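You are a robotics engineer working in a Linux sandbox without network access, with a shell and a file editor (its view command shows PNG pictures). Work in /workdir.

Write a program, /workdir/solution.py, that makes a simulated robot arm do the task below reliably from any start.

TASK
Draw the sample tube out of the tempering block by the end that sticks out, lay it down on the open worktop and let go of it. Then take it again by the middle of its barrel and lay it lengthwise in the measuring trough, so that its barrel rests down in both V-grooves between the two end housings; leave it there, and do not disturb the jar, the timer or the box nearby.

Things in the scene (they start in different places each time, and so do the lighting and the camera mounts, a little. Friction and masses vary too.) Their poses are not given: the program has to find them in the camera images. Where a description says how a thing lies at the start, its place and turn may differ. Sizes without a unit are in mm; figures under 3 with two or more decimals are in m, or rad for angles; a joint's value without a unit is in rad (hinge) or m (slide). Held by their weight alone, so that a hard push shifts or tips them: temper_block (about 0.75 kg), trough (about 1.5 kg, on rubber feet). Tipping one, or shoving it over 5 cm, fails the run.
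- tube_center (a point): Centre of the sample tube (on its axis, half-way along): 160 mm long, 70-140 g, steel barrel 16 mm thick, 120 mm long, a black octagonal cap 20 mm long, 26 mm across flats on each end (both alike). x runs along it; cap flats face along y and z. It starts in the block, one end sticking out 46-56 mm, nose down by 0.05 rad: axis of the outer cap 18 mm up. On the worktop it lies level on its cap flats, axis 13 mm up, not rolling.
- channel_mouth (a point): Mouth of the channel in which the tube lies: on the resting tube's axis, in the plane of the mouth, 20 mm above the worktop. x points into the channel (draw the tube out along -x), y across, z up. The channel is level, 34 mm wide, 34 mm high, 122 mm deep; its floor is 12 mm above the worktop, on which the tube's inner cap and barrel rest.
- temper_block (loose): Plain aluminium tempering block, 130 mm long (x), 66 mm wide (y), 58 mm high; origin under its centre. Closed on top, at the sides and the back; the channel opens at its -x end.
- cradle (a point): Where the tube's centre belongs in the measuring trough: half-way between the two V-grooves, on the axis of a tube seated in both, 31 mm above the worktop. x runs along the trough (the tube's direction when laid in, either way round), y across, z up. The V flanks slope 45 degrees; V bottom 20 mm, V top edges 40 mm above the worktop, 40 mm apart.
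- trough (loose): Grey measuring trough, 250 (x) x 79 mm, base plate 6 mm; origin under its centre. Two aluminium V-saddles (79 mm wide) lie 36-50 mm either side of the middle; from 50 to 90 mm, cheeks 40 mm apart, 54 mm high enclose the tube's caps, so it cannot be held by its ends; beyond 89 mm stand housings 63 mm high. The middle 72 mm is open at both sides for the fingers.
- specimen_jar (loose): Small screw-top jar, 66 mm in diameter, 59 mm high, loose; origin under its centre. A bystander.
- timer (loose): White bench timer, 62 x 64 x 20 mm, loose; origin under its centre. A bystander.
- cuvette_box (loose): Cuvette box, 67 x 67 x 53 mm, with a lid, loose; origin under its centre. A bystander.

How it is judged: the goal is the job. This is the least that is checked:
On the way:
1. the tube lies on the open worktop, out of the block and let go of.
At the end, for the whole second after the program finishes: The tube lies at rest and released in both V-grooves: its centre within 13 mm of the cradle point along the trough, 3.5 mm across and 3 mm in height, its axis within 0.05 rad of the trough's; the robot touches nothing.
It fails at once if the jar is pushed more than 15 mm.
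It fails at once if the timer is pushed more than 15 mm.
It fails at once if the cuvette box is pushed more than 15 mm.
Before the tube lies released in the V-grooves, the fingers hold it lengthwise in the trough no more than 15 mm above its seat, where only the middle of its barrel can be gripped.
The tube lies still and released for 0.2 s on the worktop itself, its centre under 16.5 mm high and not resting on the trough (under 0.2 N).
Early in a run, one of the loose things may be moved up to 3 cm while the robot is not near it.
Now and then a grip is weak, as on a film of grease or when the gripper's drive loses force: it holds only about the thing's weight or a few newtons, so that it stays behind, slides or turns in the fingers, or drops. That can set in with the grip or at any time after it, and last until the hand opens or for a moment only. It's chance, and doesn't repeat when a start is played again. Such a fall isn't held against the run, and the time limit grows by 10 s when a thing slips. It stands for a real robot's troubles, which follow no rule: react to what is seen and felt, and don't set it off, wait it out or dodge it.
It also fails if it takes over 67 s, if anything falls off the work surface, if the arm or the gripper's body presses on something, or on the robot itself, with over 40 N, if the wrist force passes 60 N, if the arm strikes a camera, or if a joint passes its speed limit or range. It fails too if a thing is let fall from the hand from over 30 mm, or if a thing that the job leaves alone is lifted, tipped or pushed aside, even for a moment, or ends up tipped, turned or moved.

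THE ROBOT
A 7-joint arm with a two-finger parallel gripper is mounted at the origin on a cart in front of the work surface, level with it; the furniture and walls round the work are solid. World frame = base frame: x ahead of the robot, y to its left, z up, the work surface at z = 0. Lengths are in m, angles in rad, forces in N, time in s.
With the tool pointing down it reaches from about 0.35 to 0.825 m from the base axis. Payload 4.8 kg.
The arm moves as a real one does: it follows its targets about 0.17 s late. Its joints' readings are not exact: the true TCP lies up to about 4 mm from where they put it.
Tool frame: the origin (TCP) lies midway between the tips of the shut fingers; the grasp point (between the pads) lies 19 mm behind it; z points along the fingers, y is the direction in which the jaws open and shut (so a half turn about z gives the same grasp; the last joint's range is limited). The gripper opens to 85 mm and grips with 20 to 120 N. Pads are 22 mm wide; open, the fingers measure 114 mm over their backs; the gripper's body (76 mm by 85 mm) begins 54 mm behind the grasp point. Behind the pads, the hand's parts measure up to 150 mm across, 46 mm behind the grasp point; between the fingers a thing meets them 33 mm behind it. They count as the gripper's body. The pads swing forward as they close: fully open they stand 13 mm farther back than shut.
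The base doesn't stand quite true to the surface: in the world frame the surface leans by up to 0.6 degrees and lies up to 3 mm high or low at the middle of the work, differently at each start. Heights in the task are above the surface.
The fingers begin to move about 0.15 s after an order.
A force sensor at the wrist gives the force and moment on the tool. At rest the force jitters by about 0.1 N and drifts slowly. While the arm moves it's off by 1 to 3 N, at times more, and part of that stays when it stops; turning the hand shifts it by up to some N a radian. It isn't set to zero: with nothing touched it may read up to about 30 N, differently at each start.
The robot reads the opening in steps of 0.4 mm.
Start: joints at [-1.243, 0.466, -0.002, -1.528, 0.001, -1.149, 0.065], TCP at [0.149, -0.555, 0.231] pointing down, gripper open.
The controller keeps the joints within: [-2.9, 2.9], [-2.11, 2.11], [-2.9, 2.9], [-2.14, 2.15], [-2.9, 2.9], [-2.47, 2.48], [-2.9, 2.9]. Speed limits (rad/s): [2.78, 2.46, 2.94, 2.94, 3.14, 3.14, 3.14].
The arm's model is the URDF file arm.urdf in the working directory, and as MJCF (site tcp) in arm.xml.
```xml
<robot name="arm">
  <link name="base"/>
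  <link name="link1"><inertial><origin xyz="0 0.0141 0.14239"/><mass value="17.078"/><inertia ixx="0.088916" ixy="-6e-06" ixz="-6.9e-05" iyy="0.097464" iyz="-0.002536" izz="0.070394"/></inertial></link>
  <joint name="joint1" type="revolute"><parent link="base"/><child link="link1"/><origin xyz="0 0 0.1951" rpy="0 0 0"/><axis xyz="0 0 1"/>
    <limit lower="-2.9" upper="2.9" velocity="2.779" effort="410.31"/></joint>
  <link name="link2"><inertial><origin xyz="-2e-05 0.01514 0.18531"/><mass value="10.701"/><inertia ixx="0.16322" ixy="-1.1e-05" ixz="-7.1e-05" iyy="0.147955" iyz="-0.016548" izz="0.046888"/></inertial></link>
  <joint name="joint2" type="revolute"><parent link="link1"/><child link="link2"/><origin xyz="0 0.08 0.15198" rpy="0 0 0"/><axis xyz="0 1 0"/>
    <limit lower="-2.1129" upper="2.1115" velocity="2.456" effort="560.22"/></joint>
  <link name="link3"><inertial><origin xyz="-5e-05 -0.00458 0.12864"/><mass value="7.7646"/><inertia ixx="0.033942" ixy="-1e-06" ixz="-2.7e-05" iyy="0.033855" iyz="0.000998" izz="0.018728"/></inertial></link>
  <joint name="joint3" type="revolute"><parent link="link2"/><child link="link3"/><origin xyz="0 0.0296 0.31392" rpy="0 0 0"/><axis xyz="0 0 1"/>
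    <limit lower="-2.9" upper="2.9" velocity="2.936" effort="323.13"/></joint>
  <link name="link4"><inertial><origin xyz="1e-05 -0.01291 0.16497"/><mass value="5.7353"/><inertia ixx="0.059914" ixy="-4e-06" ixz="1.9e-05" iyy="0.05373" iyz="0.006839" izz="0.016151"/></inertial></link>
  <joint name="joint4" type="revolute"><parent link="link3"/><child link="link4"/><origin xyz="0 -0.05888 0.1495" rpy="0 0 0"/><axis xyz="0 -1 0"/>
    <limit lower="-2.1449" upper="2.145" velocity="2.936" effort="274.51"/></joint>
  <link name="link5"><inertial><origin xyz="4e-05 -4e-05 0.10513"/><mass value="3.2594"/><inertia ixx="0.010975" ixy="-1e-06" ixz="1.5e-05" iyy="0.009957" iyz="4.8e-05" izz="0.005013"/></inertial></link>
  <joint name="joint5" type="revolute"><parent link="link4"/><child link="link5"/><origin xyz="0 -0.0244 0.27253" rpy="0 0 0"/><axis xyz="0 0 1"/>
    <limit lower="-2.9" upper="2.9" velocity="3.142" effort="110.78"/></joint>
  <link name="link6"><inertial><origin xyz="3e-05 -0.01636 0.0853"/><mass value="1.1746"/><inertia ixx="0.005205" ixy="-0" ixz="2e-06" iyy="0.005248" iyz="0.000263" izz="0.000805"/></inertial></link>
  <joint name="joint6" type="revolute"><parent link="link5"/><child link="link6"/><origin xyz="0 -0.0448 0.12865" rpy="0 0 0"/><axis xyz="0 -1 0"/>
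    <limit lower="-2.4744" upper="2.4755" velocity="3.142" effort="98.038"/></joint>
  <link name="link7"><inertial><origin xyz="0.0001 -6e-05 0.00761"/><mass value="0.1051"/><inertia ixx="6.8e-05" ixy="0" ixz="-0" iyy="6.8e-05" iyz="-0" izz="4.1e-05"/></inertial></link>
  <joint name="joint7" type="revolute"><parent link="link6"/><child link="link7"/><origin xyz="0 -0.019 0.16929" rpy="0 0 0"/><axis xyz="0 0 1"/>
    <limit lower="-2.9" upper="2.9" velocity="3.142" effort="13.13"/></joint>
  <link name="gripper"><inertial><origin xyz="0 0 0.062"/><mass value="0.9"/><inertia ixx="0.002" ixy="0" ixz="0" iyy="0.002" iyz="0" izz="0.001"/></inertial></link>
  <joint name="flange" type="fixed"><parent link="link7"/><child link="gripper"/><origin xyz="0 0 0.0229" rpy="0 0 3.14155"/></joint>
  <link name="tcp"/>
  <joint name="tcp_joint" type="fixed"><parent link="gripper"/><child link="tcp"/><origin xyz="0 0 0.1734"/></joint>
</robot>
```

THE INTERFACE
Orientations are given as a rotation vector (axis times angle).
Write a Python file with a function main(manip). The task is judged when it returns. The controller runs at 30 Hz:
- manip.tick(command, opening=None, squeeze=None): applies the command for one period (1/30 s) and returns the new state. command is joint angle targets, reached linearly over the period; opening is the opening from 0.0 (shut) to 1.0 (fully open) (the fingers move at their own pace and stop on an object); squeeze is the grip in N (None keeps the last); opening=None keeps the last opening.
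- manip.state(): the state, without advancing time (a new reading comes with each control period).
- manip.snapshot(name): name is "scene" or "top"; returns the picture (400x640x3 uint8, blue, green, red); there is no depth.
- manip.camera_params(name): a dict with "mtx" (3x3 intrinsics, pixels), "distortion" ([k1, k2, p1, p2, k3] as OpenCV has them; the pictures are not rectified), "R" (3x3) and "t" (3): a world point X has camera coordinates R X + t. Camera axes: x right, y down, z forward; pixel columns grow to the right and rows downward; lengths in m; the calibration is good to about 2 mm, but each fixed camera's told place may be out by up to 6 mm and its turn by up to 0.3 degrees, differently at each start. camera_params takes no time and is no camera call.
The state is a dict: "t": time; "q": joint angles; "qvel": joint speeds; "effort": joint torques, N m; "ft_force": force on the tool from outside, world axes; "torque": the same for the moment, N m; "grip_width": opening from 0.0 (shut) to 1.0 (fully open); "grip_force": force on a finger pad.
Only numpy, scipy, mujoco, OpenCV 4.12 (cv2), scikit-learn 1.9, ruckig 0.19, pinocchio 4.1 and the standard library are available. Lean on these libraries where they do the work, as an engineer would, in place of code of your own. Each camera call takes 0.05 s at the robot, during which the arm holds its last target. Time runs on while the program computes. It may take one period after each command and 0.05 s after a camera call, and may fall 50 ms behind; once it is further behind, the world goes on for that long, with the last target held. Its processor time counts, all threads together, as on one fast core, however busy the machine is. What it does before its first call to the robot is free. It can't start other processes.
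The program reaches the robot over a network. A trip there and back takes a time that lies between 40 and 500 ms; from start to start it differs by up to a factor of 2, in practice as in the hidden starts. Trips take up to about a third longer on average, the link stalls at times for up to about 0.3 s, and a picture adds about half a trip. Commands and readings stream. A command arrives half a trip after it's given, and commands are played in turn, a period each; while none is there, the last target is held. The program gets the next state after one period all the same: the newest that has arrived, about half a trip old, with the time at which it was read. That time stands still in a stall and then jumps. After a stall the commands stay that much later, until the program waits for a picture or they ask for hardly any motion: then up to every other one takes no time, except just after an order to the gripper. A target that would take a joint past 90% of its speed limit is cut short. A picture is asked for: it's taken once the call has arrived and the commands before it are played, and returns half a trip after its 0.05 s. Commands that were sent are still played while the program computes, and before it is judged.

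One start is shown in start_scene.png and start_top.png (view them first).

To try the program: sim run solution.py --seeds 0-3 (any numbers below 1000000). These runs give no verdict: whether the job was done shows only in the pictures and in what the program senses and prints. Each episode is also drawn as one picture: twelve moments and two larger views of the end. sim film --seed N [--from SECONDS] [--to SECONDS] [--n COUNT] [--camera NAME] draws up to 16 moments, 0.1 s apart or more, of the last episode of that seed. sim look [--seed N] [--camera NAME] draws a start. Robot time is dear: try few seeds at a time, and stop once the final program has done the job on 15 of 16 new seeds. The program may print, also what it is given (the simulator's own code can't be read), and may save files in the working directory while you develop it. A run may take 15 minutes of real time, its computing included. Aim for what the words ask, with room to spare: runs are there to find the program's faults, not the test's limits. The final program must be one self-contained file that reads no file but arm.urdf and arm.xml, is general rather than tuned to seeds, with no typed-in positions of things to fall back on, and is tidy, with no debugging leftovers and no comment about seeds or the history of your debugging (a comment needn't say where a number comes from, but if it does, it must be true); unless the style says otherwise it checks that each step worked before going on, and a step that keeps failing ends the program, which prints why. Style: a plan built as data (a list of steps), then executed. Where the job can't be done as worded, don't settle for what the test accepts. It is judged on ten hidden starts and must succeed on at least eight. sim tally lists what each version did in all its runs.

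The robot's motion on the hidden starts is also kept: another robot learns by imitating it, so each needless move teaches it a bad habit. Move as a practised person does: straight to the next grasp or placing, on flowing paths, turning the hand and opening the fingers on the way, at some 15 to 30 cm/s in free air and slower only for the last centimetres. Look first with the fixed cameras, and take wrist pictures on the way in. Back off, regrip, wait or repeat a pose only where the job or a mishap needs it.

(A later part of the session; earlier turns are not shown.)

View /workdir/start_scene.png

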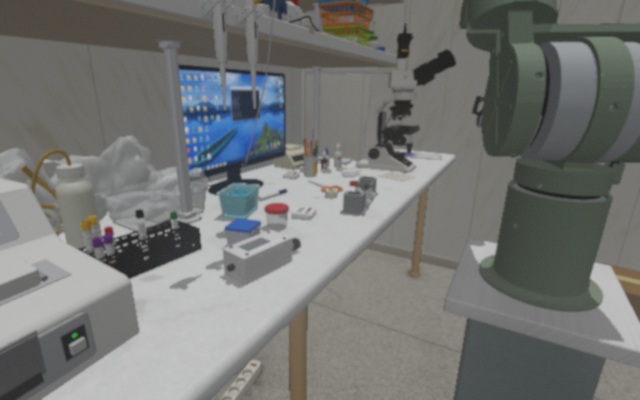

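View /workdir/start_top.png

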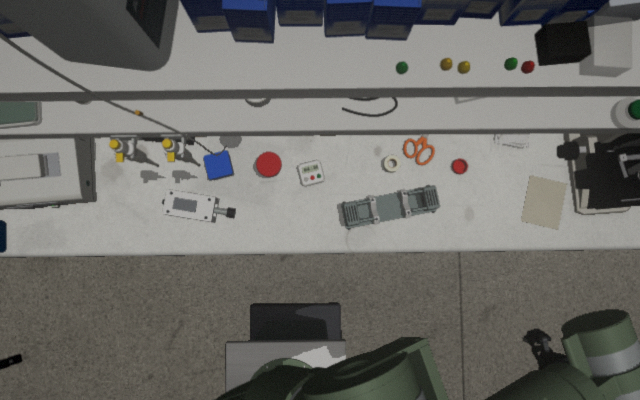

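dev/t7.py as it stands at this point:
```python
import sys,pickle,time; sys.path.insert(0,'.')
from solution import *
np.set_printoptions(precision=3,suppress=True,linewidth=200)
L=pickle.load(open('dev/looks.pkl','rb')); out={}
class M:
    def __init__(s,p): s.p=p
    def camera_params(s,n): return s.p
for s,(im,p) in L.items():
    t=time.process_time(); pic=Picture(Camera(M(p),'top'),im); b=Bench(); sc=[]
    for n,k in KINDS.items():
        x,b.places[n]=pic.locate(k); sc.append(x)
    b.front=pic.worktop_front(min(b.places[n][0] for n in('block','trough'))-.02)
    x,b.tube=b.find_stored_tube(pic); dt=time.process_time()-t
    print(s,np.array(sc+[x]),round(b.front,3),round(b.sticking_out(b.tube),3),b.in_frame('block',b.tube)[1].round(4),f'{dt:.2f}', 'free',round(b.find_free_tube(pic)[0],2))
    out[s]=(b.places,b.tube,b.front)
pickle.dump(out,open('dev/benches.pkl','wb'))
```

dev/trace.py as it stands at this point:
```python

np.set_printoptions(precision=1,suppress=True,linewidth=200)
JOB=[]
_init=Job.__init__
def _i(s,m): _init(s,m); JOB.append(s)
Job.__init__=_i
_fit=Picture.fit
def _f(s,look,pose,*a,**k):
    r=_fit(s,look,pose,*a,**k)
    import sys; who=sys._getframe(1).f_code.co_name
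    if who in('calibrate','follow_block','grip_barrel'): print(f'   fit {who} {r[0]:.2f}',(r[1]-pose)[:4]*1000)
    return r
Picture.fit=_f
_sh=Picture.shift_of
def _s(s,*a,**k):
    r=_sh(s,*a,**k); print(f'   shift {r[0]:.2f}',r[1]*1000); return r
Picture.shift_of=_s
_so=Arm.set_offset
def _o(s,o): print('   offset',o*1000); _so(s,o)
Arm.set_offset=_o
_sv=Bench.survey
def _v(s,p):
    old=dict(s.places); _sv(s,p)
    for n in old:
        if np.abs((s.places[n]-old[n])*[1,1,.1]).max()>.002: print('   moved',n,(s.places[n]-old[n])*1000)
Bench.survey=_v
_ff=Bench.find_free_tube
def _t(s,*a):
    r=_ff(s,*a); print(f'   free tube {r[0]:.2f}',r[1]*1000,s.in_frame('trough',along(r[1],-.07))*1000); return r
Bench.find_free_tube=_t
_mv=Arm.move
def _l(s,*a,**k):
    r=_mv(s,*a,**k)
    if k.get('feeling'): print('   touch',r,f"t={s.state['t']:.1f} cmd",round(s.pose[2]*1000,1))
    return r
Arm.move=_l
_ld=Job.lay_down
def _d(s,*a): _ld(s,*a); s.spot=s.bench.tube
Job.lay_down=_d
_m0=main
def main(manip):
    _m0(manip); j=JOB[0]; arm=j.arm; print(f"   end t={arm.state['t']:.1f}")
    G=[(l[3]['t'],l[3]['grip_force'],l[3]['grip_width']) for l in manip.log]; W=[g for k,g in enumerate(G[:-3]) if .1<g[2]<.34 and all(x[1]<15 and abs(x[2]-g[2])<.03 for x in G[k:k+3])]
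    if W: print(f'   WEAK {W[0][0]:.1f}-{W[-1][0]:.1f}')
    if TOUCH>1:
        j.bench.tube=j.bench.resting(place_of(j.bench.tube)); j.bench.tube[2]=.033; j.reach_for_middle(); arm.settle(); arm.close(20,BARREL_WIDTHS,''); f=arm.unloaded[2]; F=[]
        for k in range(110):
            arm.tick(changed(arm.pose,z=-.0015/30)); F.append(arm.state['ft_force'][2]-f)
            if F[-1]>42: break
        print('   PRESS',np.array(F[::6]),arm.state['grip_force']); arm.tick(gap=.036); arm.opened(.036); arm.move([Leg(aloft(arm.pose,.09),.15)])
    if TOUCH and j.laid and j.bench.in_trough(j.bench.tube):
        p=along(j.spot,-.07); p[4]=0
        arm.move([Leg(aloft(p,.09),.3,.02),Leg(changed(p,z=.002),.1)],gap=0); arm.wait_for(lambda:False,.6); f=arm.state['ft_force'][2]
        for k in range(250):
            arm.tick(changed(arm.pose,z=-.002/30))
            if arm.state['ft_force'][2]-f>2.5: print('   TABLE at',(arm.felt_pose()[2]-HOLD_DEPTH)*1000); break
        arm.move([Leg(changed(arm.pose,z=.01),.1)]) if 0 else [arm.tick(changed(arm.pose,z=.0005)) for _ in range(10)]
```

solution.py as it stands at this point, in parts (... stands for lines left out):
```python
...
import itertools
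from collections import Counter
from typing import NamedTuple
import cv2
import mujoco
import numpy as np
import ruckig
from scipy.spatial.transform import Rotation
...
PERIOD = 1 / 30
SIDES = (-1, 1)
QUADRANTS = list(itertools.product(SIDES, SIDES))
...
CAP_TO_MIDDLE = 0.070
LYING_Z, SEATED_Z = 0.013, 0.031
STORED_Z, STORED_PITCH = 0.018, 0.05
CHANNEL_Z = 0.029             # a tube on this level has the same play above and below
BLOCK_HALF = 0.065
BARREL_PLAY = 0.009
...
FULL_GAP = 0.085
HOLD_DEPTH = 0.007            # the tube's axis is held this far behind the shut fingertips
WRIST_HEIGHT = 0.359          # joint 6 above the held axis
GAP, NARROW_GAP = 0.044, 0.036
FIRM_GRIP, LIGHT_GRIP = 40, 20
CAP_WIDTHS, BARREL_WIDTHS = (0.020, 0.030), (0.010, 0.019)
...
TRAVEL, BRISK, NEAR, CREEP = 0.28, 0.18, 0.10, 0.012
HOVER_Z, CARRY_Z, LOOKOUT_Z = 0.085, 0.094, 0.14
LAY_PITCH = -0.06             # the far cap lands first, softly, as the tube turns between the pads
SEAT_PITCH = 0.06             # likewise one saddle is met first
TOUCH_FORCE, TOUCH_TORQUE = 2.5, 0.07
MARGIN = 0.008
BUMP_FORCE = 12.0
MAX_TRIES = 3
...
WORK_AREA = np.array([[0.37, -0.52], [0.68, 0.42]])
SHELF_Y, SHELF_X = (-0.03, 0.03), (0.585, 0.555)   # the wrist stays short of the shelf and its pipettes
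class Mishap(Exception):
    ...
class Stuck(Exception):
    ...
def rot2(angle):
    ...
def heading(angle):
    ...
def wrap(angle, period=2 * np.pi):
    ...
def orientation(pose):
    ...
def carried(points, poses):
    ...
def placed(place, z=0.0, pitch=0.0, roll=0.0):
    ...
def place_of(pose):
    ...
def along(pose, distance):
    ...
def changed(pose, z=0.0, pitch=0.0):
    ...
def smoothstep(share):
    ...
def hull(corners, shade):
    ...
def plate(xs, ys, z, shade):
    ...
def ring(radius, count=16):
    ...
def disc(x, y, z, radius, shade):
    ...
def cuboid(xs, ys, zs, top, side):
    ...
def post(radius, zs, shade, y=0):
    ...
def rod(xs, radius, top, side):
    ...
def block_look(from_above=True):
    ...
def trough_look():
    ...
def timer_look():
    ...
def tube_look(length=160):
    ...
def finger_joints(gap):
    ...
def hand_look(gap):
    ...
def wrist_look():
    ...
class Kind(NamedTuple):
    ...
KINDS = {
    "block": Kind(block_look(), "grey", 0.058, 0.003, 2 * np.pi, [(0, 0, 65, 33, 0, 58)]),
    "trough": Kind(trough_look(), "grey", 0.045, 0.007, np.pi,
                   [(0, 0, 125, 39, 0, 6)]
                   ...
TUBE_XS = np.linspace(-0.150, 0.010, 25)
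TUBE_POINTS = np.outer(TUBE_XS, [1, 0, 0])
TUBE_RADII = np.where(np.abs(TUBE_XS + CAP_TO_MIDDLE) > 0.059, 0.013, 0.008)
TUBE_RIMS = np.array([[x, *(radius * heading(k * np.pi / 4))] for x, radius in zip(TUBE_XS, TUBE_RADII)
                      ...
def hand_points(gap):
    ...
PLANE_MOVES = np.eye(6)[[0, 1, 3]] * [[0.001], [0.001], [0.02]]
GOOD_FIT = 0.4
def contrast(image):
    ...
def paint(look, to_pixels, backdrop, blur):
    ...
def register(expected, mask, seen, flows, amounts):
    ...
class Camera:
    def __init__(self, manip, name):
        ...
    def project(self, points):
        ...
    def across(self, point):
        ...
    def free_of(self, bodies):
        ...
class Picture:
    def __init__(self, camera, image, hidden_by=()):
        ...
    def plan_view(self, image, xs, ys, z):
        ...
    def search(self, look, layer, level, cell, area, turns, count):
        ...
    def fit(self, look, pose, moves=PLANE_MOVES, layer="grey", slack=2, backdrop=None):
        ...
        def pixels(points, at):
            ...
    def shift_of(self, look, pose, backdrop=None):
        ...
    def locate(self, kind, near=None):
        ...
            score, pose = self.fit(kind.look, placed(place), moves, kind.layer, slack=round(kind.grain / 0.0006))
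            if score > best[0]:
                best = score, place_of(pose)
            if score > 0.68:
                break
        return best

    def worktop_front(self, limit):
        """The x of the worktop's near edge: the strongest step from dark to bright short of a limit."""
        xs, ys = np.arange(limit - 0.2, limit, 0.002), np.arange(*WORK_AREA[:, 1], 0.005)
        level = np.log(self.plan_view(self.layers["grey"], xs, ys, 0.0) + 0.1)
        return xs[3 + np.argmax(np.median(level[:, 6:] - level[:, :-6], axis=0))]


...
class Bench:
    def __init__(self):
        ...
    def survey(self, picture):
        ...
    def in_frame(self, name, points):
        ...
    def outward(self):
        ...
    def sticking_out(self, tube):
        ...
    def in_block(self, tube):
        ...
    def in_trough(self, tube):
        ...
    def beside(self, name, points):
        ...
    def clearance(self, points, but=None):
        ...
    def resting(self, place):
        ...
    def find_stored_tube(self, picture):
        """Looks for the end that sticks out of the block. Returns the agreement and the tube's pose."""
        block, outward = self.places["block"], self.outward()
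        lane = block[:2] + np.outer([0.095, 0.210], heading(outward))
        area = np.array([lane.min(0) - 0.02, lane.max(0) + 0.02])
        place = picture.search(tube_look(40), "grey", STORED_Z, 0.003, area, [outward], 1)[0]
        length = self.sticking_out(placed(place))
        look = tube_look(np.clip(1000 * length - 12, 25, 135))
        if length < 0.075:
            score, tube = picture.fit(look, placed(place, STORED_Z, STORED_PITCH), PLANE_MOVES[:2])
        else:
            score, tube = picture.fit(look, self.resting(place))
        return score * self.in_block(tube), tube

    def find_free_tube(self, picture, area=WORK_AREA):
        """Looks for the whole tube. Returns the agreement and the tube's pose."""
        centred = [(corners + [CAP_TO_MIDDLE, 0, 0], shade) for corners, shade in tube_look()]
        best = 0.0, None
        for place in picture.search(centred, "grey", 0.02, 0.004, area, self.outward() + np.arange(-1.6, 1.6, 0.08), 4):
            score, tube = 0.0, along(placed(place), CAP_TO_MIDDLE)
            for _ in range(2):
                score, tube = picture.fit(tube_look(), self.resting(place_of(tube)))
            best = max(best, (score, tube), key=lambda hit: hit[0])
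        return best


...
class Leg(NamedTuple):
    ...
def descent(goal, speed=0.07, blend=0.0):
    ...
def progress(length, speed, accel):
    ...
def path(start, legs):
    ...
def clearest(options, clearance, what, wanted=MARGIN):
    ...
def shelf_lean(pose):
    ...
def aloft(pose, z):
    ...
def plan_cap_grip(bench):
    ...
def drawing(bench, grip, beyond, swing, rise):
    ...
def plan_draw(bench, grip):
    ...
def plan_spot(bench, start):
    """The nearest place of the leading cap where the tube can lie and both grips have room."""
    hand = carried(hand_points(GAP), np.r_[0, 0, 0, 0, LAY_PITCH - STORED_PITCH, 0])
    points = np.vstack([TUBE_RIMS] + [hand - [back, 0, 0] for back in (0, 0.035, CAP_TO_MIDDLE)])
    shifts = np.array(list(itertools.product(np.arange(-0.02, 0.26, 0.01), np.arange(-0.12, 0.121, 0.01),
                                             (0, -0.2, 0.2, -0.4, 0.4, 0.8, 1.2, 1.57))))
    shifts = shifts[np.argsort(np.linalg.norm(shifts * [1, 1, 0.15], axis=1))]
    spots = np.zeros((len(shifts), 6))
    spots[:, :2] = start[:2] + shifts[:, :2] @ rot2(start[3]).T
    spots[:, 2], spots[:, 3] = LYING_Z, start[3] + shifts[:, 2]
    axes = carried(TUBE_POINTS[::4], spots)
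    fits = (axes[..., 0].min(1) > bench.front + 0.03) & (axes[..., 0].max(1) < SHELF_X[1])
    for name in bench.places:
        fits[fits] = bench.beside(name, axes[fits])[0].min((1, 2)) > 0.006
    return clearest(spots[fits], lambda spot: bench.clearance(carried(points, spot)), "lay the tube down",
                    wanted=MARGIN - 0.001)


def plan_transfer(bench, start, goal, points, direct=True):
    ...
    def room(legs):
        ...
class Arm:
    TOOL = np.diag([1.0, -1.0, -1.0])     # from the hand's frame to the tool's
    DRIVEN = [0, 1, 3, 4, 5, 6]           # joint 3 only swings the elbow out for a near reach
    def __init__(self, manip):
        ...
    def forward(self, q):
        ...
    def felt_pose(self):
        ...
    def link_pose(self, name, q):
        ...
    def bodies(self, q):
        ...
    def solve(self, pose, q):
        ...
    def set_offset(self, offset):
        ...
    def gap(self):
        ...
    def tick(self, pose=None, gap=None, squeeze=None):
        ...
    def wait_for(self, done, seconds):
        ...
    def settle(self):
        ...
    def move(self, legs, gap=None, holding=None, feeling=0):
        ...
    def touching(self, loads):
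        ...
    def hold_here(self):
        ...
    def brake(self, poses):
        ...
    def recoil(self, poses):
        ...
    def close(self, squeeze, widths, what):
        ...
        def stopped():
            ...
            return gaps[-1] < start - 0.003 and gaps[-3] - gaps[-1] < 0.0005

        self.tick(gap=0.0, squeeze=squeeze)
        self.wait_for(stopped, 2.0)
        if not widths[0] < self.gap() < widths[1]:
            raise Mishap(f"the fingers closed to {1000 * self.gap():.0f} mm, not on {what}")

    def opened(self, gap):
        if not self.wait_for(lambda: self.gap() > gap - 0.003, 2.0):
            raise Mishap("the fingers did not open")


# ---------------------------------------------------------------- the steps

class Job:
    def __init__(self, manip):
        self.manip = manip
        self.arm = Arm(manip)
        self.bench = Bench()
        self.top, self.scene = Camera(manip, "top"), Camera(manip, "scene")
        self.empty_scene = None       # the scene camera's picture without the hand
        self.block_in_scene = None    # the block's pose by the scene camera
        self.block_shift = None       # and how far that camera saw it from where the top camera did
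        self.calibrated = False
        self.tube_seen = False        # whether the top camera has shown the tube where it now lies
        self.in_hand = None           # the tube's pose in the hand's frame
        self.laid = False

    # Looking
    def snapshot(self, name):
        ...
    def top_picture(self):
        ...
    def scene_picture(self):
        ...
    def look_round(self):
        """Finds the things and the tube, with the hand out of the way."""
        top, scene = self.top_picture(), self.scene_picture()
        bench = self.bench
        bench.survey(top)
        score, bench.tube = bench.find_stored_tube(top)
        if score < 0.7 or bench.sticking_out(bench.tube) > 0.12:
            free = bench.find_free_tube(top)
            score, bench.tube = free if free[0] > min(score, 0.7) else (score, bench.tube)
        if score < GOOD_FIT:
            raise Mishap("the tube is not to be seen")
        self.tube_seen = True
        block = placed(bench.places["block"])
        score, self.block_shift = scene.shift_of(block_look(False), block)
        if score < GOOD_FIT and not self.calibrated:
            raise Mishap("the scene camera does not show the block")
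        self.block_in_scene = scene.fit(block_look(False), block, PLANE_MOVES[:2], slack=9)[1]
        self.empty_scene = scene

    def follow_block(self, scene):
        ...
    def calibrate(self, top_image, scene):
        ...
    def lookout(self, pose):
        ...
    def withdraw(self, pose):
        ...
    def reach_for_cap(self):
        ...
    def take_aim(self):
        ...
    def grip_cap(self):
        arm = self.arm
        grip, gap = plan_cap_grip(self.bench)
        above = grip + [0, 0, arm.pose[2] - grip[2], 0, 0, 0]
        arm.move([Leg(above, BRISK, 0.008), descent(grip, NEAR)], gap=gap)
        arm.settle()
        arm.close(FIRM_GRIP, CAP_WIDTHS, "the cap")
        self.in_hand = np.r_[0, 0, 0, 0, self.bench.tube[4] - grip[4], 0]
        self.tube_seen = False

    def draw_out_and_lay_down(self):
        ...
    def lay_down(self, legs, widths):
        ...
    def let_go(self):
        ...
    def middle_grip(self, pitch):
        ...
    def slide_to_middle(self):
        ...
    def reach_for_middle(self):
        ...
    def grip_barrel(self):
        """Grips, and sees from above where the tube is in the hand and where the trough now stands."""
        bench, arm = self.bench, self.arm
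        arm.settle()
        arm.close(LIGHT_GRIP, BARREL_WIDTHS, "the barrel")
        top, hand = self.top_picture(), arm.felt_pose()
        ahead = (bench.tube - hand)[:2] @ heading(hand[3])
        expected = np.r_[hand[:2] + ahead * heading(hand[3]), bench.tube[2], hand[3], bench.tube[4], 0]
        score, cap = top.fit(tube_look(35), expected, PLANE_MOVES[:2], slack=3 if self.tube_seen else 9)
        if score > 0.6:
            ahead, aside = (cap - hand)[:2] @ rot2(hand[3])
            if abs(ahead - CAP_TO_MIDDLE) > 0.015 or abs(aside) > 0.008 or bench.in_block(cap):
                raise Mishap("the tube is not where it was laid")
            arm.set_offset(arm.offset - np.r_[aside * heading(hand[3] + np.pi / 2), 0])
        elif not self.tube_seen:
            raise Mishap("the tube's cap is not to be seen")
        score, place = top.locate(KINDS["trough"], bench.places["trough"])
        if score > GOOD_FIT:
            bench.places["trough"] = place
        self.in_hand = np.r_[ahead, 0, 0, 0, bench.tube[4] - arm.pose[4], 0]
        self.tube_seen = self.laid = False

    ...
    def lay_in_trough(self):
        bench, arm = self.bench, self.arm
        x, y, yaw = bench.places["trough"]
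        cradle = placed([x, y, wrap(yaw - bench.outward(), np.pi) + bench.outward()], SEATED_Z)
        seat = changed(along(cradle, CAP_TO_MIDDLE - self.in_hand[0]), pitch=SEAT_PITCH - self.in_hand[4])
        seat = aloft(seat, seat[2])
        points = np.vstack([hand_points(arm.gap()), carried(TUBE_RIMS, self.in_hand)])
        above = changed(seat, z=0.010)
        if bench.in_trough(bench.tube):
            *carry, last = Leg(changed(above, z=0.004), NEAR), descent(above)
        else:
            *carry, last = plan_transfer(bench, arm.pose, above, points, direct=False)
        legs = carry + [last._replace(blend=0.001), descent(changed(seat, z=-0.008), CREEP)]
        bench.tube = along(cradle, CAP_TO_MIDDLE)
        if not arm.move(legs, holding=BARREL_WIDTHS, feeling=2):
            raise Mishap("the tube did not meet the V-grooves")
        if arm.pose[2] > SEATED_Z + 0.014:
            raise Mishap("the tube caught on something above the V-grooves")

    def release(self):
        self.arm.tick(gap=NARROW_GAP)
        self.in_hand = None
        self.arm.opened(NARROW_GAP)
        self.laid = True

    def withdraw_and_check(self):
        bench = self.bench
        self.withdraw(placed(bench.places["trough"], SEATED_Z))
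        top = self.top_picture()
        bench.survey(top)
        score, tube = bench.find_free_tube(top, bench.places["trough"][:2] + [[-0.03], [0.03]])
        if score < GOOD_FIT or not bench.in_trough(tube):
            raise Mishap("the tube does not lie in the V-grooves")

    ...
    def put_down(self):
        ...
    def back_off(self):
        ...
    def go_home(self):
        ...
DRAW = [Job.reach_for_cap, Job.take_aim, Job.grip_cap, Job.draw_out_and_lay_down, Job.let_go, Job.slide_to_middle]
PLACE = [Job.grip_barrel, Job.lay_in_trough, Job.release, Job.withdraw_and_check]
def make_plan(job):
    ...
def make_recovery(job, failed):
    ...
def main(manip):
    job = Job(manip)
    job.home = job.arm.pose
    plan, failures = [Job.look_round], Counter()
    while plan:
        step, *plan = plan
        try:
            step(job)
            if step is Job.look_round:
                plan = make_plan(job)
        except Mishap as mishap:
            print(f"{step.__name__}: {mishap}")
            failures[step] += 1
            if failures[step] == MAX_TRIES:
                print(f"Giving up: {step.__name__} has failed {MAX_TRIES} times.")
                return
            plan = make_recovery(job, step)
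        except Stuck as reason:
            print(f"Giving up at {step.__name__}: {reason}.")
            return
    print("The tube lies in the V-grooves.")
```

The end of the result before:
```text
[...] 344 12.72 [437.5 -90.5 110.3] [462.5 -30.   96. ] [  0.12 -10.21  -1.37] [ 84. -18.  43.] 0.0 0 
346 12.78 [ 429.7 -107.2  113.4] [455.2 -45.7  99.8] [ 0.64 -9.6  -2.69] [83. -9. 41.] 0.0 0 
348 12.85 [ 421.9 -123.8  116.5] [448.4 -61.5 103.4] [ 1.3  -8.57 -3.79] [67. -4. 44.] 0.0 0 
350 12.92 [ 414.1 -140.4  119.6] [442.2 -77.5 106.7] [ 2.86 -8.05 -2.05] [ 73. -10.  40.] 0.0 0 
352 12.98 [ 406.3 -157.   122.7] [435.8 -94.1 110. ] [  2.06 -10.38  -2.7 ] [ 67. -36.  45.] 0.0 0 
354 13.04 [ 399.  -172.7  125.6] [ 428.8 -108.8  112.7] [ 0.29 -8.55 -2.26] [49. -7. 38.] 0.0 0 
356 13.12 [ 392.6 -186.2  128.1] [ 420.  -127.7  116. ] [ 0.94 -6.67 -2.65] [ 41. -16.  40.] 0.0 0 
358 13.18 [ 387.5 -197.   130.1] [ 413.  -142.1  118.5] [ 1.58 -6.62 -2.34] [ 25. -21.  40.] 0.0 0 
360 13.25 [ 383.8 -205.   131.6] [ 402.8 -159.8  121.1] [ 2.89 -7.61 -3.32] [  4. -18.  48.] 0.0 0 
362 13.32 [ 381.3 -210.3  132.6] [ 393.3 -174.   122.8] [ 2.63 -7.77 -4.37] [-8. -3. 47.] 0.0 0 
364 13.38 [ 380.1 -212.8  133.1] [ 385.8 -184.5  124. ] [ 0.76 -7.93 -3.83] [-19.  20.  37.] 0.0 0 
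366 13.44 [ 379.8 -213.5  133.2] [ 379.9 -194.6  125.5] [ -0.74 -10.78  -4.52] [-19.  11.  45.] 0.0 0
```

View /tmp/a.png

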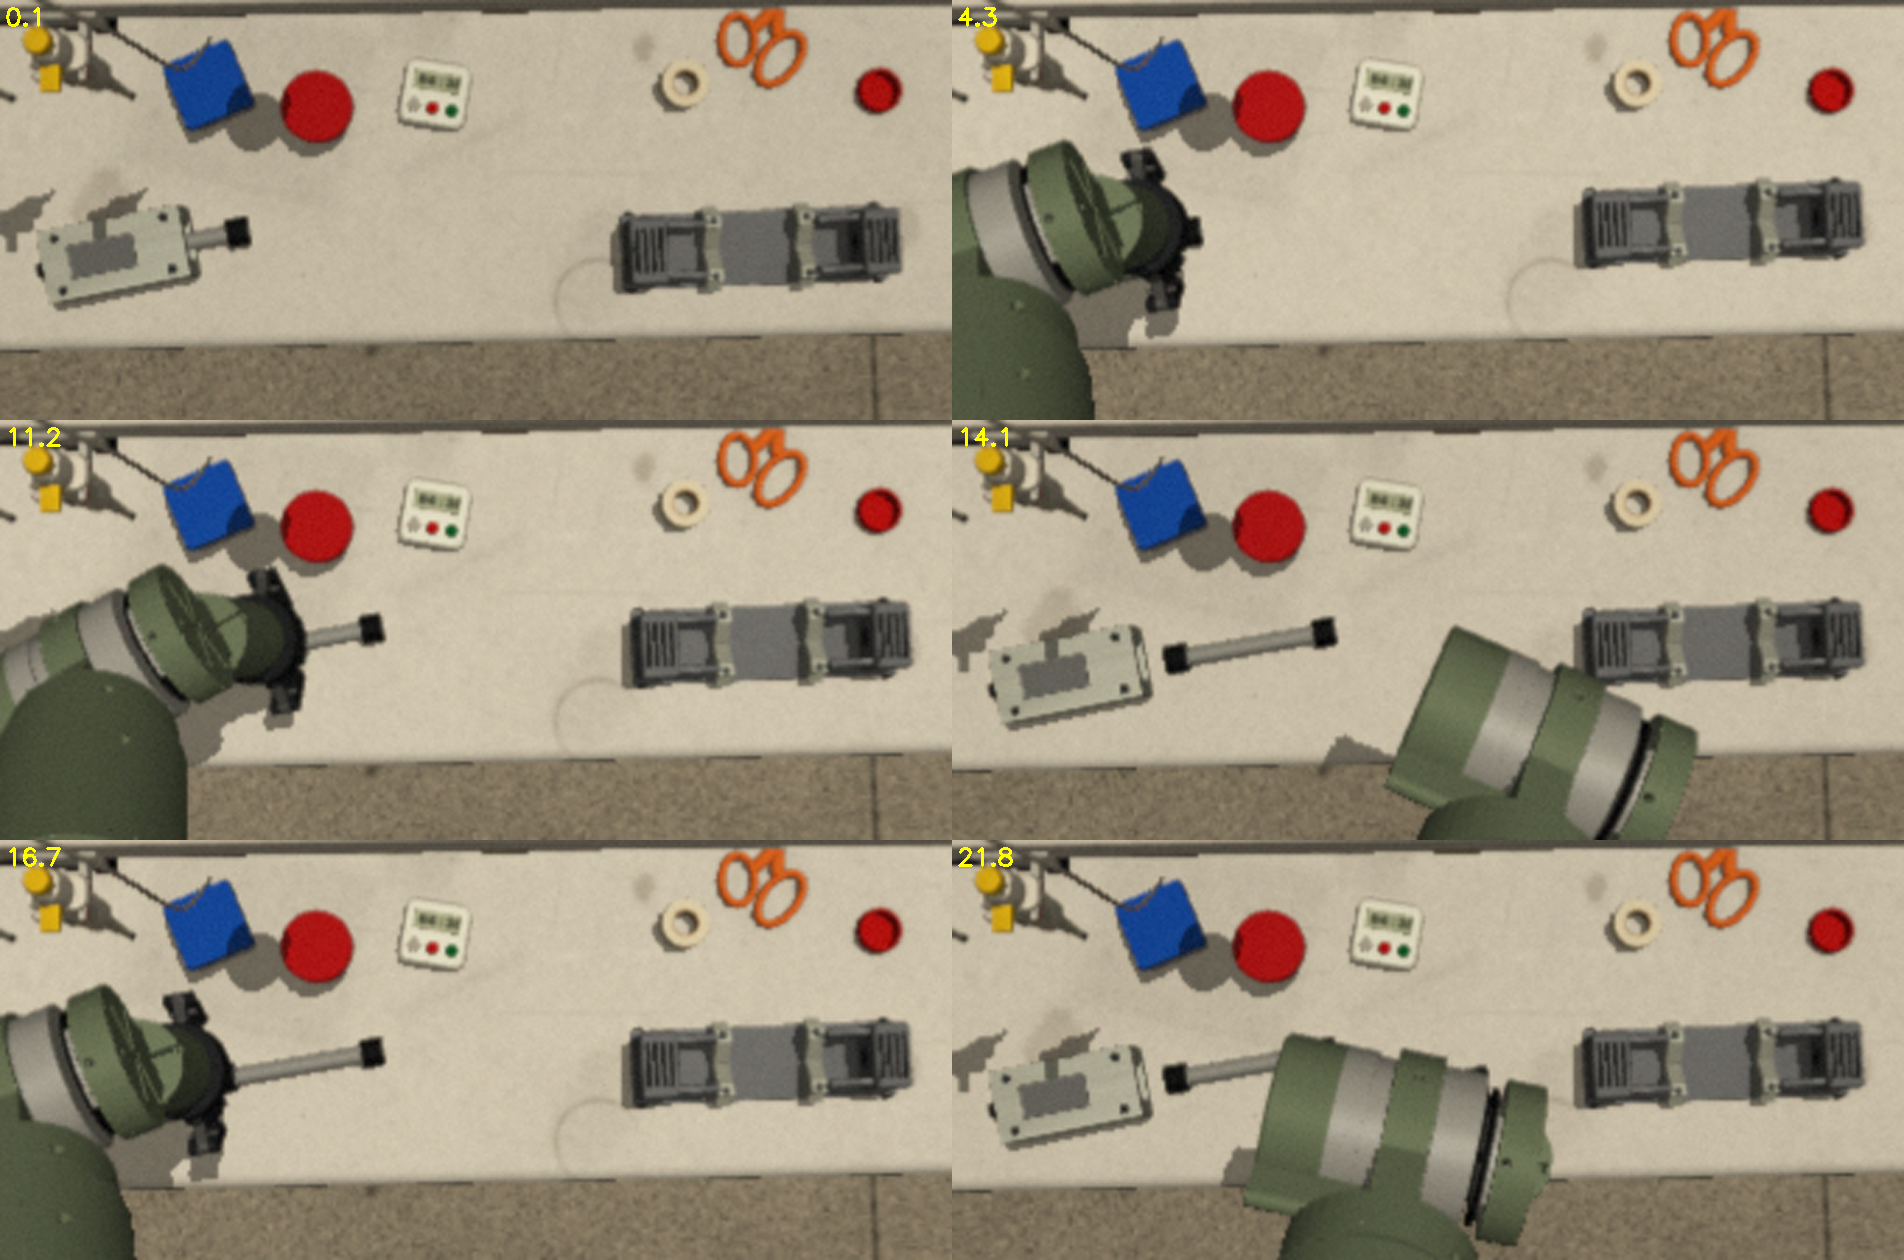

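```bash
cd /workdir; cat > dev/t13.py <<'E'
import sys,pickle; sys.path.insert(0,'.')
from solution import *
np.set_printoptions(precision=2,suppress=True,linewidth=200)
class M:
    def __init__(s,p,st): s.p=p; s.s=st
    def camera_params(s,n): return s.p
    def state(s): return s.s
ims=[]
for k in map(int,sys.argv[1:]):
    log,pics=pickle.load(open(f'dev/run_{k}.pkl','rb')); T=[p for p in pics if p[0]=='top']; b=Bench()
    for i,p in enumerate(T):
        m=M(p[2],p[3]); arm=Arm(m); q=p[3]['q']; cam=Camera(m,'top')
        wrist, hand = arm.link_pose("link6", q), arm.felt_pose()
        look = [((carried(c, hand) - wrist[:3]) @ orientation(wrist), s) for c, s in reversed(hand_look(arm.gap()))] + wrist_look()
        sc,f=Picture(cam,p[1],arm.bodies(q)[:1]).fit(look,wrist,PLANE_MOVES[:2],slack=7)
        pic=Picture(cam,p[1],arm.bodies(q)); b.survey(pic)
        print(k,i,hand[:3],round(sc,2),(wrist-f)[:2]*1000,'trough',b.places['trough']*1000)
    pl=b.places['trough']; u,v=np.meshgrid(np.arange(-450,450)*.0003,np.arange(-130,130)*.0003)
    X=np.dstack([np.dstack([u,v])@rot2(pl[2]).T+pl[:2],np.full(u.shape,.04)]); im=cv2.remap(p[1],cam.project(X).astype(np.float32),None,cv2.INTER_CUBIC)
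    for x in(-80,-60,60,80): cv2.line(im,(int(450+x/.3),0),(int(450+x/.3),100),(0,0,255))
    ims.append((255*(im/255)**.7).astype(np.uint8))
ims+=[ims[0]*0]*(len(ims)%2)
cv2.imwrite('/tmp/a.png',np.vstack([np.hstack(ims[i:i+2]) for i in range(0,len(ims),2)]))
E
python dev/t13.py 4 5 6 7 2
```

View /tmp/a.png

```text
4 0 [ 0.15 -0.55  0.24] 0.41 [ 3.88 -2.94] trough [ 486.32 -251.92 1553.15]
4 1 [0.44 0.02 0.09] 0.74 [ 2.84 -3.29] trough [ 503.85 -260.65 1551.65]
4 2 [ 0.43 -0.04  0.01] 0.69 [ 3.01 -3.3 ] trough [ 503.86 -260.67 1551.74]
4 3 [ 0.35 -0.19  0.14] 0.36 [ 2.24 -4.1 ] trough [ 504.03 -260.64 1551.93]
5 0 [ 0.15 -0.55  0.24] 0.4 [-3.46  2.06] trough [ 467.96 -298.29 1264.06]
5 1 [0.47 0.05 0.09] 0.68 [-5.48 -2.69] trough [ 470.74 -315.38 1264.43]
5 2 [ 0.45 -0.01  0.01] 0.64 [-5.51 -2.71] trough [ 470.73 -315.34 1264.44]
5 3 [ 0.37 -0.21  0.14] 0.34 [-5.94 -1.7 ] trough [ 470.86 -315.5  1265.18]
6 0 [ 0.15 -0.55  0.24] 0.36 [-4.24  2.75] trough [ 472.97 -307.69 1357.74]
6 1 [0.48 0.06 0.09] 0.65 [-5.41 -3.42] trough [ 487.6  -297.46 1359.22]
6 2 [ 0.46 -0.    0.01] 0.61 [-5.74 -3.56] trough [ 487.73 -297.47 1357.65]
6 3 [ 0.39 -0.17  0.14] 0.36 [-3.29  4.55] trough [ 487.88 -297.46 1356.82]
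7 0 [ 0.15 -0.55  0.24] 0.38 [ 1.6  -5.04] trough [ 461.73 -344.73 1592.69]
7 1 [0.48 0.14 0.09] 0.6 [ 3.16 -7.02] trough [ 484.77 -354.81 1593.73]
7 2 [0.49 0.07 0.01] 0.54 [ 2.62 -7.81] trough [ 484.76 -354.8  1593.53]
7 3 [ 0.38 -0.21  0.14] 0.39 [ 1.9  -7.27] trough [ 484.72 -354.82 1594.89]
7 4 [0.48 0.14 0.09] 0.61 [ 2.9  -6.99] trough [ 484.79 -354.8  1593.62]
7 5 [ 0.41 -0.13  0.14] 0.34 [ 2.45 -6.77] trough [ 484.83 -354.78 1593.74]
7 6 [0.48 0.14 0.09] 0.6 [ 2.89 -7.12] trough [ 484.77 -354.79 1593.56]
7 7 [ 0.41 -0.13  0.14] 0.34 [ 2.44 -6.73] trough [ 484.77 -354.81 1593.57]
7 8 [0.48 0.14 0.09] 0.6 [ 2.9  -7.16] trough [ 484.79 -354.79 1593.49]
2 0 [ 0.15 -0.55  0.24] 0.38 [-2.25  8.61] trough [ 509.45 -327.38 1579.48]
2 1 [0.47 0.04 0.09] 0.71 [-1.1   1.67] trough [ 530.29 -335.53 1580.58]
2 2 [ 0.47 -0.    0.01] 0.65 [-1.24  2.  ] trough [ 530.3  -335.51 1580.94]
2 3 [0.48 0.   0.14] 0.64 [-1.29  1.21] trough [ 530.29 -335.51 1581.27]
2 4 [0.48 0.   0.14] 0.65 [-1.39  1.31] trough [ 530.3  -335.5  1580.38]
2 5 [ 0.47 -0.01  0.01] 0.7 [-1.56  2.1 ] trough [ 530.29 -335.51 1580.9 ]
2 6 [0.48 0.   0.14] 0.66 [-1.43  1.53] trough [ 530.29 -335.52 1580.8 ]
2 7 [0.48 0.   0.14] 0.65 [-1.07  1.39] trough [ 530.29 -335.5  1580.74]
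2 8 [ 0.47 -0.    0.01] 0.71 [-1.55  2.1 ] trough [ 530.3  -335.52 1580.82]
2 9 [0.48 0.   0.14] 0.66 [-1.46  1.68] trough [ 530.28 -335.52 1580.92]
```

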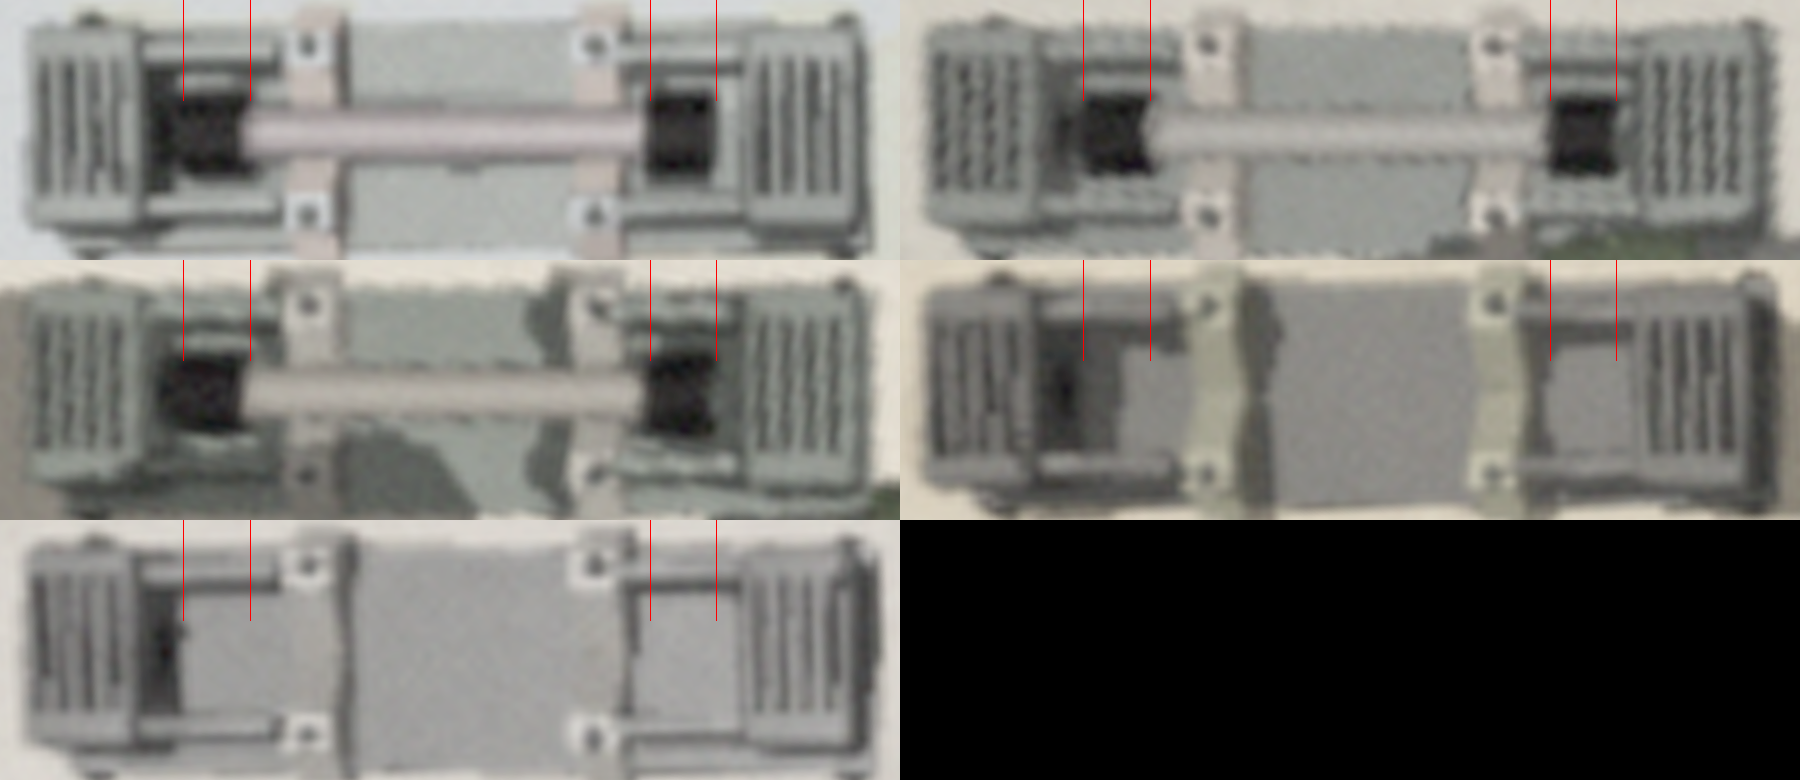

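```bash
cd /workdir; python - <<'E'
exec(open('dev/ed.py').read())
SEC('        score, bench.tube = bench.find_stored_tube(top)','        self.tube_seen = True','''        free, stored = bench.find_free_tube(top), bench.find_stored_tube(top)
        score, tube = free if free[0] > min(stored[0], 0.55) else stored
        if score < GOOD_FIT:
            raise Mishap("the tube is not to be seen")
        bench.tube = tube
''')
R('''            score, tube = 0.0, along(placed(place), CAP_TO_MIDDLE)
''','''            if self.beside("block", place)[0].min() < 0.03:
                continue
            score, tube = 0.0, along(placed(place), CAP_TO_MIDDLE)
''')
R('''np.arange(-1.6, 1.6, 0.08), 4):''','''np.arange(-1.6, 1.6, 0.08), 5):''')
R('''        lane = block[:2] + np.outer([0.095, 0.210], heading(outward))
        area = np.array([lane.min(0) - 0.02, lane.max(0) + 0.02])
''','''        lane = block[:2] + np.outer([0.105, 0.200], heading(outward))
        area = np.array([lane.min(0) - 0.015, lane.max(0) + 0.015])
''')
R("np.arange(-0.02, 0.26, 0.01), np.arange(-0.12, 0.121, 0.01)","np.arange(-0.3, 0.26, 0.01), np.arange(-0.12, 0.121, 0.01)")
R('''    fits = (axes[..., 0].min(1) > bench.front + 0.03) & (axes[..., 0].max(1) < SHELF_X[1])
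''','''    ys = sorted(bench.places[name][1] for name in ("block", "trough"))
    fits = ((axes[..., :2] > [bench.front + 0.025, ys[0]]) & (axes[..., :2] < [SHELF_X[1], ys[1]])).all((1, 2))
''')
R('''    """The nearest place of the leading cap where the tube can lie and both grips have room."""''','''    """The tube's nearest pose on the worktop between block and trough at which both grips have room."""''')
R('''    def opened(self, gap):
''','''    def renew_weak_grip(self, squeeze, widths, what):
        """Grips afresh if the fingers have lost their force."""
        if self.state["grip_force"] < squeeze / 2:
            gap = self.gap() + 0.010
            self.tick(gap=gap)
            self.opened(gap)
            self.close(squeeze, widths, what)

    def opened(self, gap):
''')
R('''        arm.close(FIRM_GRIP, CAP_WIDTHS, "the cap")
''','''        arm.close(FIRM_GRIP, CAP_WIDTHS, "the cap")
        arm.renew_weak_grip(FIRM_GRIP, CAP_WIDTHS, "the cap")
''')
R('''        self.in_hand = np.r_[ahead,''','''        arm.renew_weak_grip(LIGHT_GRIP, BARREL_WIDTHS, "the barrel")
        self.in_hand = np.r_[ahead,''')
SEC('        if not arm.move(legs, holding=BARREL_WIDTHS, feeling=2)','    def release','''        try:
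            arm.move(legs, holding=BARREL_WIDTHS, feeling=2)
        finally:
            self.laid = np.linalg.norm((arm.felt_pose() - seat)[:3]) < 0.014
        if not self.laid:
            raise Mishap("the tube caught on something above the V-grooves")

''')
R('''        self.arm.opened(NARROW_GAP)
        self.laid = True
''','''        self.arm.opened(NARROW_GAP)
''')
R("        self.laid = False\n\n    # Looking","        self.laid = False             # whether the hand has brought the tube down to its seat\n        self.home = self.arm.pose\n\n    # Looking")
R("    job.home = job.arm.pose\n","")
W()
E
OMP_NUM_THREADS=1 OPENBLAS_NUM_THREADS=1 python dev/t7.py | awk '{print $1,$7,$(NF)}' | paste - - - - - -
cat > dev/t14.py <<'E'
import sys,pickle,time; sys.path.insert(0,'.')
from solution import *
np.set_printoptions(precision=3,suppress=True,linewidth=200)
class M:
    def __init__(s,p,st): s.p=p; s.s=st
    def camera_params(s,n): return s.p
    def state(s): return s.s
for k in map(int,sys.argv[1:]):
    log,pics=pickle.load(open(f'dev/run_{k}.pkl','rb')); T=[p for p in pics if p[0]=='top']; b=Bench()
    for i,p in enumerate(T):
        m=M(p[2],p[3]); arm=Arm(m); pic=Picture(Camera(m,'top'),p[1],arm.bodies(p[3]['q'])); b.survey(pic)
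        if arm.pose[2]>.12:
            t=time.process_time(); f=b.find_free_tube(pic); t=time.process_time()-t; s=b.find_stored_tube(pic); print(k,i,round(f[0],2),f[1],round(s[0],2),round(b.sticking_out(s[1]),3),round(t,2))
E
OMP_NUM_THREADS=1 python dev/t14.py 2 4 5 6 7
```

```text
0 0.818] 0.46	1 0.906] 0.49	2 0.779] 0.35	3 0.888] 0.5	4 0.935] 0.52	5 0.898] 0.5
6 0.927] 0.53	7 0.924] 0.33	8 0.913] 0.53	9 0.854] 0.47	10 0.945] 0.54	11 0.859] 0.47
12 0.875] 0.44	13 0.934] 0.52	14 0.873] 0.5	15 0.942] 0.53	16 0.875] 0.47	17 0.888] 0.5
18 0.92 0.52	19 0.925] 0.49	20 0.916] 0.34	21 0.896] 0.49	22 0.916] 0.51	23 0.919] 0.45
24 0.878] 0.5	25 0.874] 0.48	26 0.888] 0.51	27 0.913] 0.53	28 0.9 0.53	29 0.922] 0.53
30 0.887] 0.5	31 0.847] 0.5	32 0.909] 0.5	33 0.887] 0.5	34 0.923] 0.46	35 0.821] 0.48
36 0.907] 0.49	37 0.906] 0.49	38 0.869] 0.48	39 0.91 0.52	40 0.88 0.47	41 0.931] 0.54
42 0.859] 0.48	43 0.908] 0.5	44 0.908] 0.5	45 0.85 0.49	46 0.948] 0.53	47 0.867] 0.48
48 0.824] 0.4	49 0.868] 0.52	50 0.775] 0.45	51 0.91 0.52	52 0.902] 0.49	53 0.853] 0.45
54 0.961] 0.51	55 0.882] 0.51	56 0.878] 0.47	57 0.869] 0.49		
2 0 0.51 [ 0.475 -0.096  0.013 -1.513  0.     0.   ] 0.89 0.056 0.27
2 3 0.89 [ 0.471 -0.079  0.013 -1.555  0.     0.   ] 0.0 0.131 0.26
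2 4 0.89 [ 0.471 -0.079  0.013 -1.552  0.     0.   ] 0.0 0.131 0.28
2 6 0.86 [ 0.471 -0.078  0.013 -1.552  0.     0.   ] 0.0 0.131 0.27
2 7 0.86 [ 0.471 -0.077  0.013 -1.554  0.     0.   ] 0.0 0.131 0.27
2 9 0.92 [ 0.47  -0.077  0.013 -1.57   0.     0.   ] 0.0 0.131 0.26
4 0 0.49 [ 0.434 -0.121  0.013 -1.593  0.     0.   ] 0.93 0.051 0.25
4 3 0.7 [ 0.502 -0.333  0.031 -1.59   0.     0.   ] 0.25 0.038 0.26
5 0 0.46 [ 0.453 -0.086  0.013 -1.678  0.     0.   ] 0.83 0.049 0.21
5 3 0.7 [ 0.449 -0.383  0.031 -1.873  0.     0.   ] 0.21 0.04 0.22
6 0 0.33 [ 0.468 -0.444  0.013 -3.293  0.     0.   ] 0.79 0.051 0.26
6 3 0.38 [ 0.342 -0.343  0.018 -3.307  0.406  0.   ] 0.66 0.032 0.28
7 0 0.5 [ 0.514  0.001  0.013 -1.36   0.     0.   ] 0.91 0.053 0.19
7 3 0.89 [ 0.501  0.012  0.013 -1.415  0.     0.   ] 0.85 0.04 0.27
7 5 0.87 [ 0.501  0.012  0.013 -1.416  0.     0.   ] 0.83 0.04 0.26
7 7 0.86 [ 0.501  0.012  0.013 -1.415  0.     0.   ] 0.83 0.04 0.26
```

```bash
cd /workdir; python - <<'E'
exec(open('dev/ed.py').read())
R('''    def worktop_front(''','''    def shows_caps(self, tube, caps):
        """Whether the caps at those distances along the tube are much darker than the barrel beside them."""
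        xs = np.add.outer(caps, [-0.004, 0, 0.004, -0.016, 0.016])
        pixels = self.camera.project(carried(xs[..., None] * [1, 0, 0], tube)).astype(np.float32)
        grey = cv2.remap(self.layers["grey"], pixels, None, cv2.INTER_LINEAR)
        barrel = grey[np.arange(len(caps)), 3 + np.arange(len(caps))]
        return (grey[:, :3].mean(1) < 0.6 * barrel).all()

    def worktop_front(''')
R("return score * self.in_block(tube), tube","return score * (self.in_block(tube) and picture.shows_caps(tube, [0.0])), tube")
SEC('    def find_free_tube','# ------','''    def find_free_tube(self, picture, anywhere=True):
        """Looks for the whole tube at the trough, or anywhere. Returns the agreement and the tube's pose."""
        centred = [(corners + [CAP_TO_MIDDLE, 0, 0], shade) for corners, shade in tube_look()]
        turns = self.outward() + np.arange(-1.6, 1.6, 0.08)
        areas = [self.places["trough"][:2] + [[-0.04], [0.04]]] + [WORK_AREA] * anywhere
        best = 0.0, None
        for place in (place for area in areas for place in picture.search(centred, "grey", 0.02, 0.004, area, turns, 4)):
            if self.beside("block", place)[0].min() < 0.03:
                continue
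            score, tube = 0.0, along(placed(place), CAP_TO_MIDDLE)
            for _ in range(2):
                score, tube = picture.fit(tube_look(), self.resting(place_of(tube)))
            if score > best[0] and picture.shows_caps(tube, [0.0, -2 * CAP_TO_MIDDLE]):
                best = score, tube
        return best

    def find_tube(self, picture):
        """A tube lying before the mouth can pass for a stored one, so once it has been handled the
        whole tube is looked for first."""
        finders = [self.find_stored_tube, self.find_free_tube]
        for find in finders if self.tube is None else reversed(finders):
            score, tube = find(picture)
            if score > 0.5:
                return tube
        raise Mishap("the tube is not to be seen")


''')
SEC('        free, stored = bench.find_free_tube','        self.tube_seen = True','        bench.tube = bench.find_tube(top)\n')
R('bench.find_free_tube(top, bench.places["trough"][:2] + [[-0.03], [0.03]])','bench.find_free_tube(top, anywhere=False)')
W()
t=open('dev/trace.py').read()
t=t.replace("def _t(s,*a):\n    r=_ff(s,*a); print(","def _t(s,*a,**k):\n    r=_ff(s,*a,**k)\n    if r[1] is not None: print(").replace("*1000); return r\nBench.find_free","*1000)\n    return r\nBench.find_free")
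open('dev/trace.py','w').write(t)
E
OMP_NUM_THREADS=1 OPENBLAS_NUM_THREADS=1 python dev/t7.py | awk '{print $1,$7,$(NF)}' | paste - - - - - -;OMP_NUM_THREADS=1 python dev/t14.py 2 4 5 6 7
```

```text
0 0.818] 0.33	1 0.906] 0.43	2 0.779] 0.35	3 0.888] 0.0	4 0.935] 0.0	5 0.898] 0.0
6 0.927] 0.0	7 0.924] 0.0	8 0.913] 0.47	9 0.854] 0.35	10 0.945] 0.42	11 0.859] 0.0
12 0.875] 0.0	13 0.934] 0.0	14 0.873] 0.0	15 0.942] 0.0	16 0.875] 0.12	17 0.888] 0.0
18 0.92 0.42	19 0.925] 0.0	20 0.916] 0.0	21 0.896] 0.0	22 0.916] 0.35	23 0.919] 0.0
24 0.878] 0.0	25 0.874] 0.0	26 0.888] 0.0	27 0.913] 0.0	28 0.9 0.0	29 0.922] 0.0
30 0.887] 0.38	31 0.847] 0.0	32 0.909] 0.0	33 0.887] 0.0	34 0.923] 0.0	35 0.821] 0.0
36 0.907] 0.0	37 0.906] 0.42	38 0.869] 0.0	39 0.91 0.0	40 0.88 0.0	41 0.931] 0.37
42 0.859] 0.0	43 0.908] 0.0	44 0.908] 0.0	45 0.85 0.33	46 0.948] 0.0	47 0.867] 0.0
48 0.824] 0.34	49 0.868] 0.52	50 0.775] 0.0	51 0.91 0.0	52 0.902] 0.0	53 0.853] 0.0
54 0.961] 0.0	55 0.882] 0.2	56 0.878] 0.0	57 0.869] 0.36		
2 0 0.0 None 0.89 0.056 0.5
2 3 0.0 None 0.0 0.131 0.53
2 4 0.0 None 0.0 0.131 0.6
2 6 0.0 None 0.0 0.131 0.48
2 7 0.0 None 0.0 0.131 0.51
2 9 0.0 None 0.0 0.131 0.41
4 0 0.0 None 0.93 0.051 0.41
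4 3 0.7 [ 0.502 -0.333  0.031 -1.59   0.     0.   ] 0.0 0.038 0.4
5 0 0.0 None 0.83 0.049 0.43
5 3 0.7 [ 0.449 -0.383  0.031 -1.873  0.     0.   ] 0.0 0.04 0.38
6 0 0.33 [ 0.468 -0.444  0.013 -3.293  0.     0.   ] 0.79 0.051 0.37
6 3 0.59 [ 0.47  -0.364  0.073 -1.807 -0.328  0.   ] 0.0 0.032 0.51
7 0 0.0 None 0.91 0.053 0.56
7 3 0.89 [ 0.501  0.012  0.013 -1.415  0.     0.   ] 0.85 0.04 0.61
7 5 0.4 [ 0.5    0.348  0.013 -2.82   0.     0.   ] 0.83 0.04 0.39
7 7 0.42 [ 0.5    0.347  0.013 -2.823  0.     0.   ] 0.83 0.04 0.37
```

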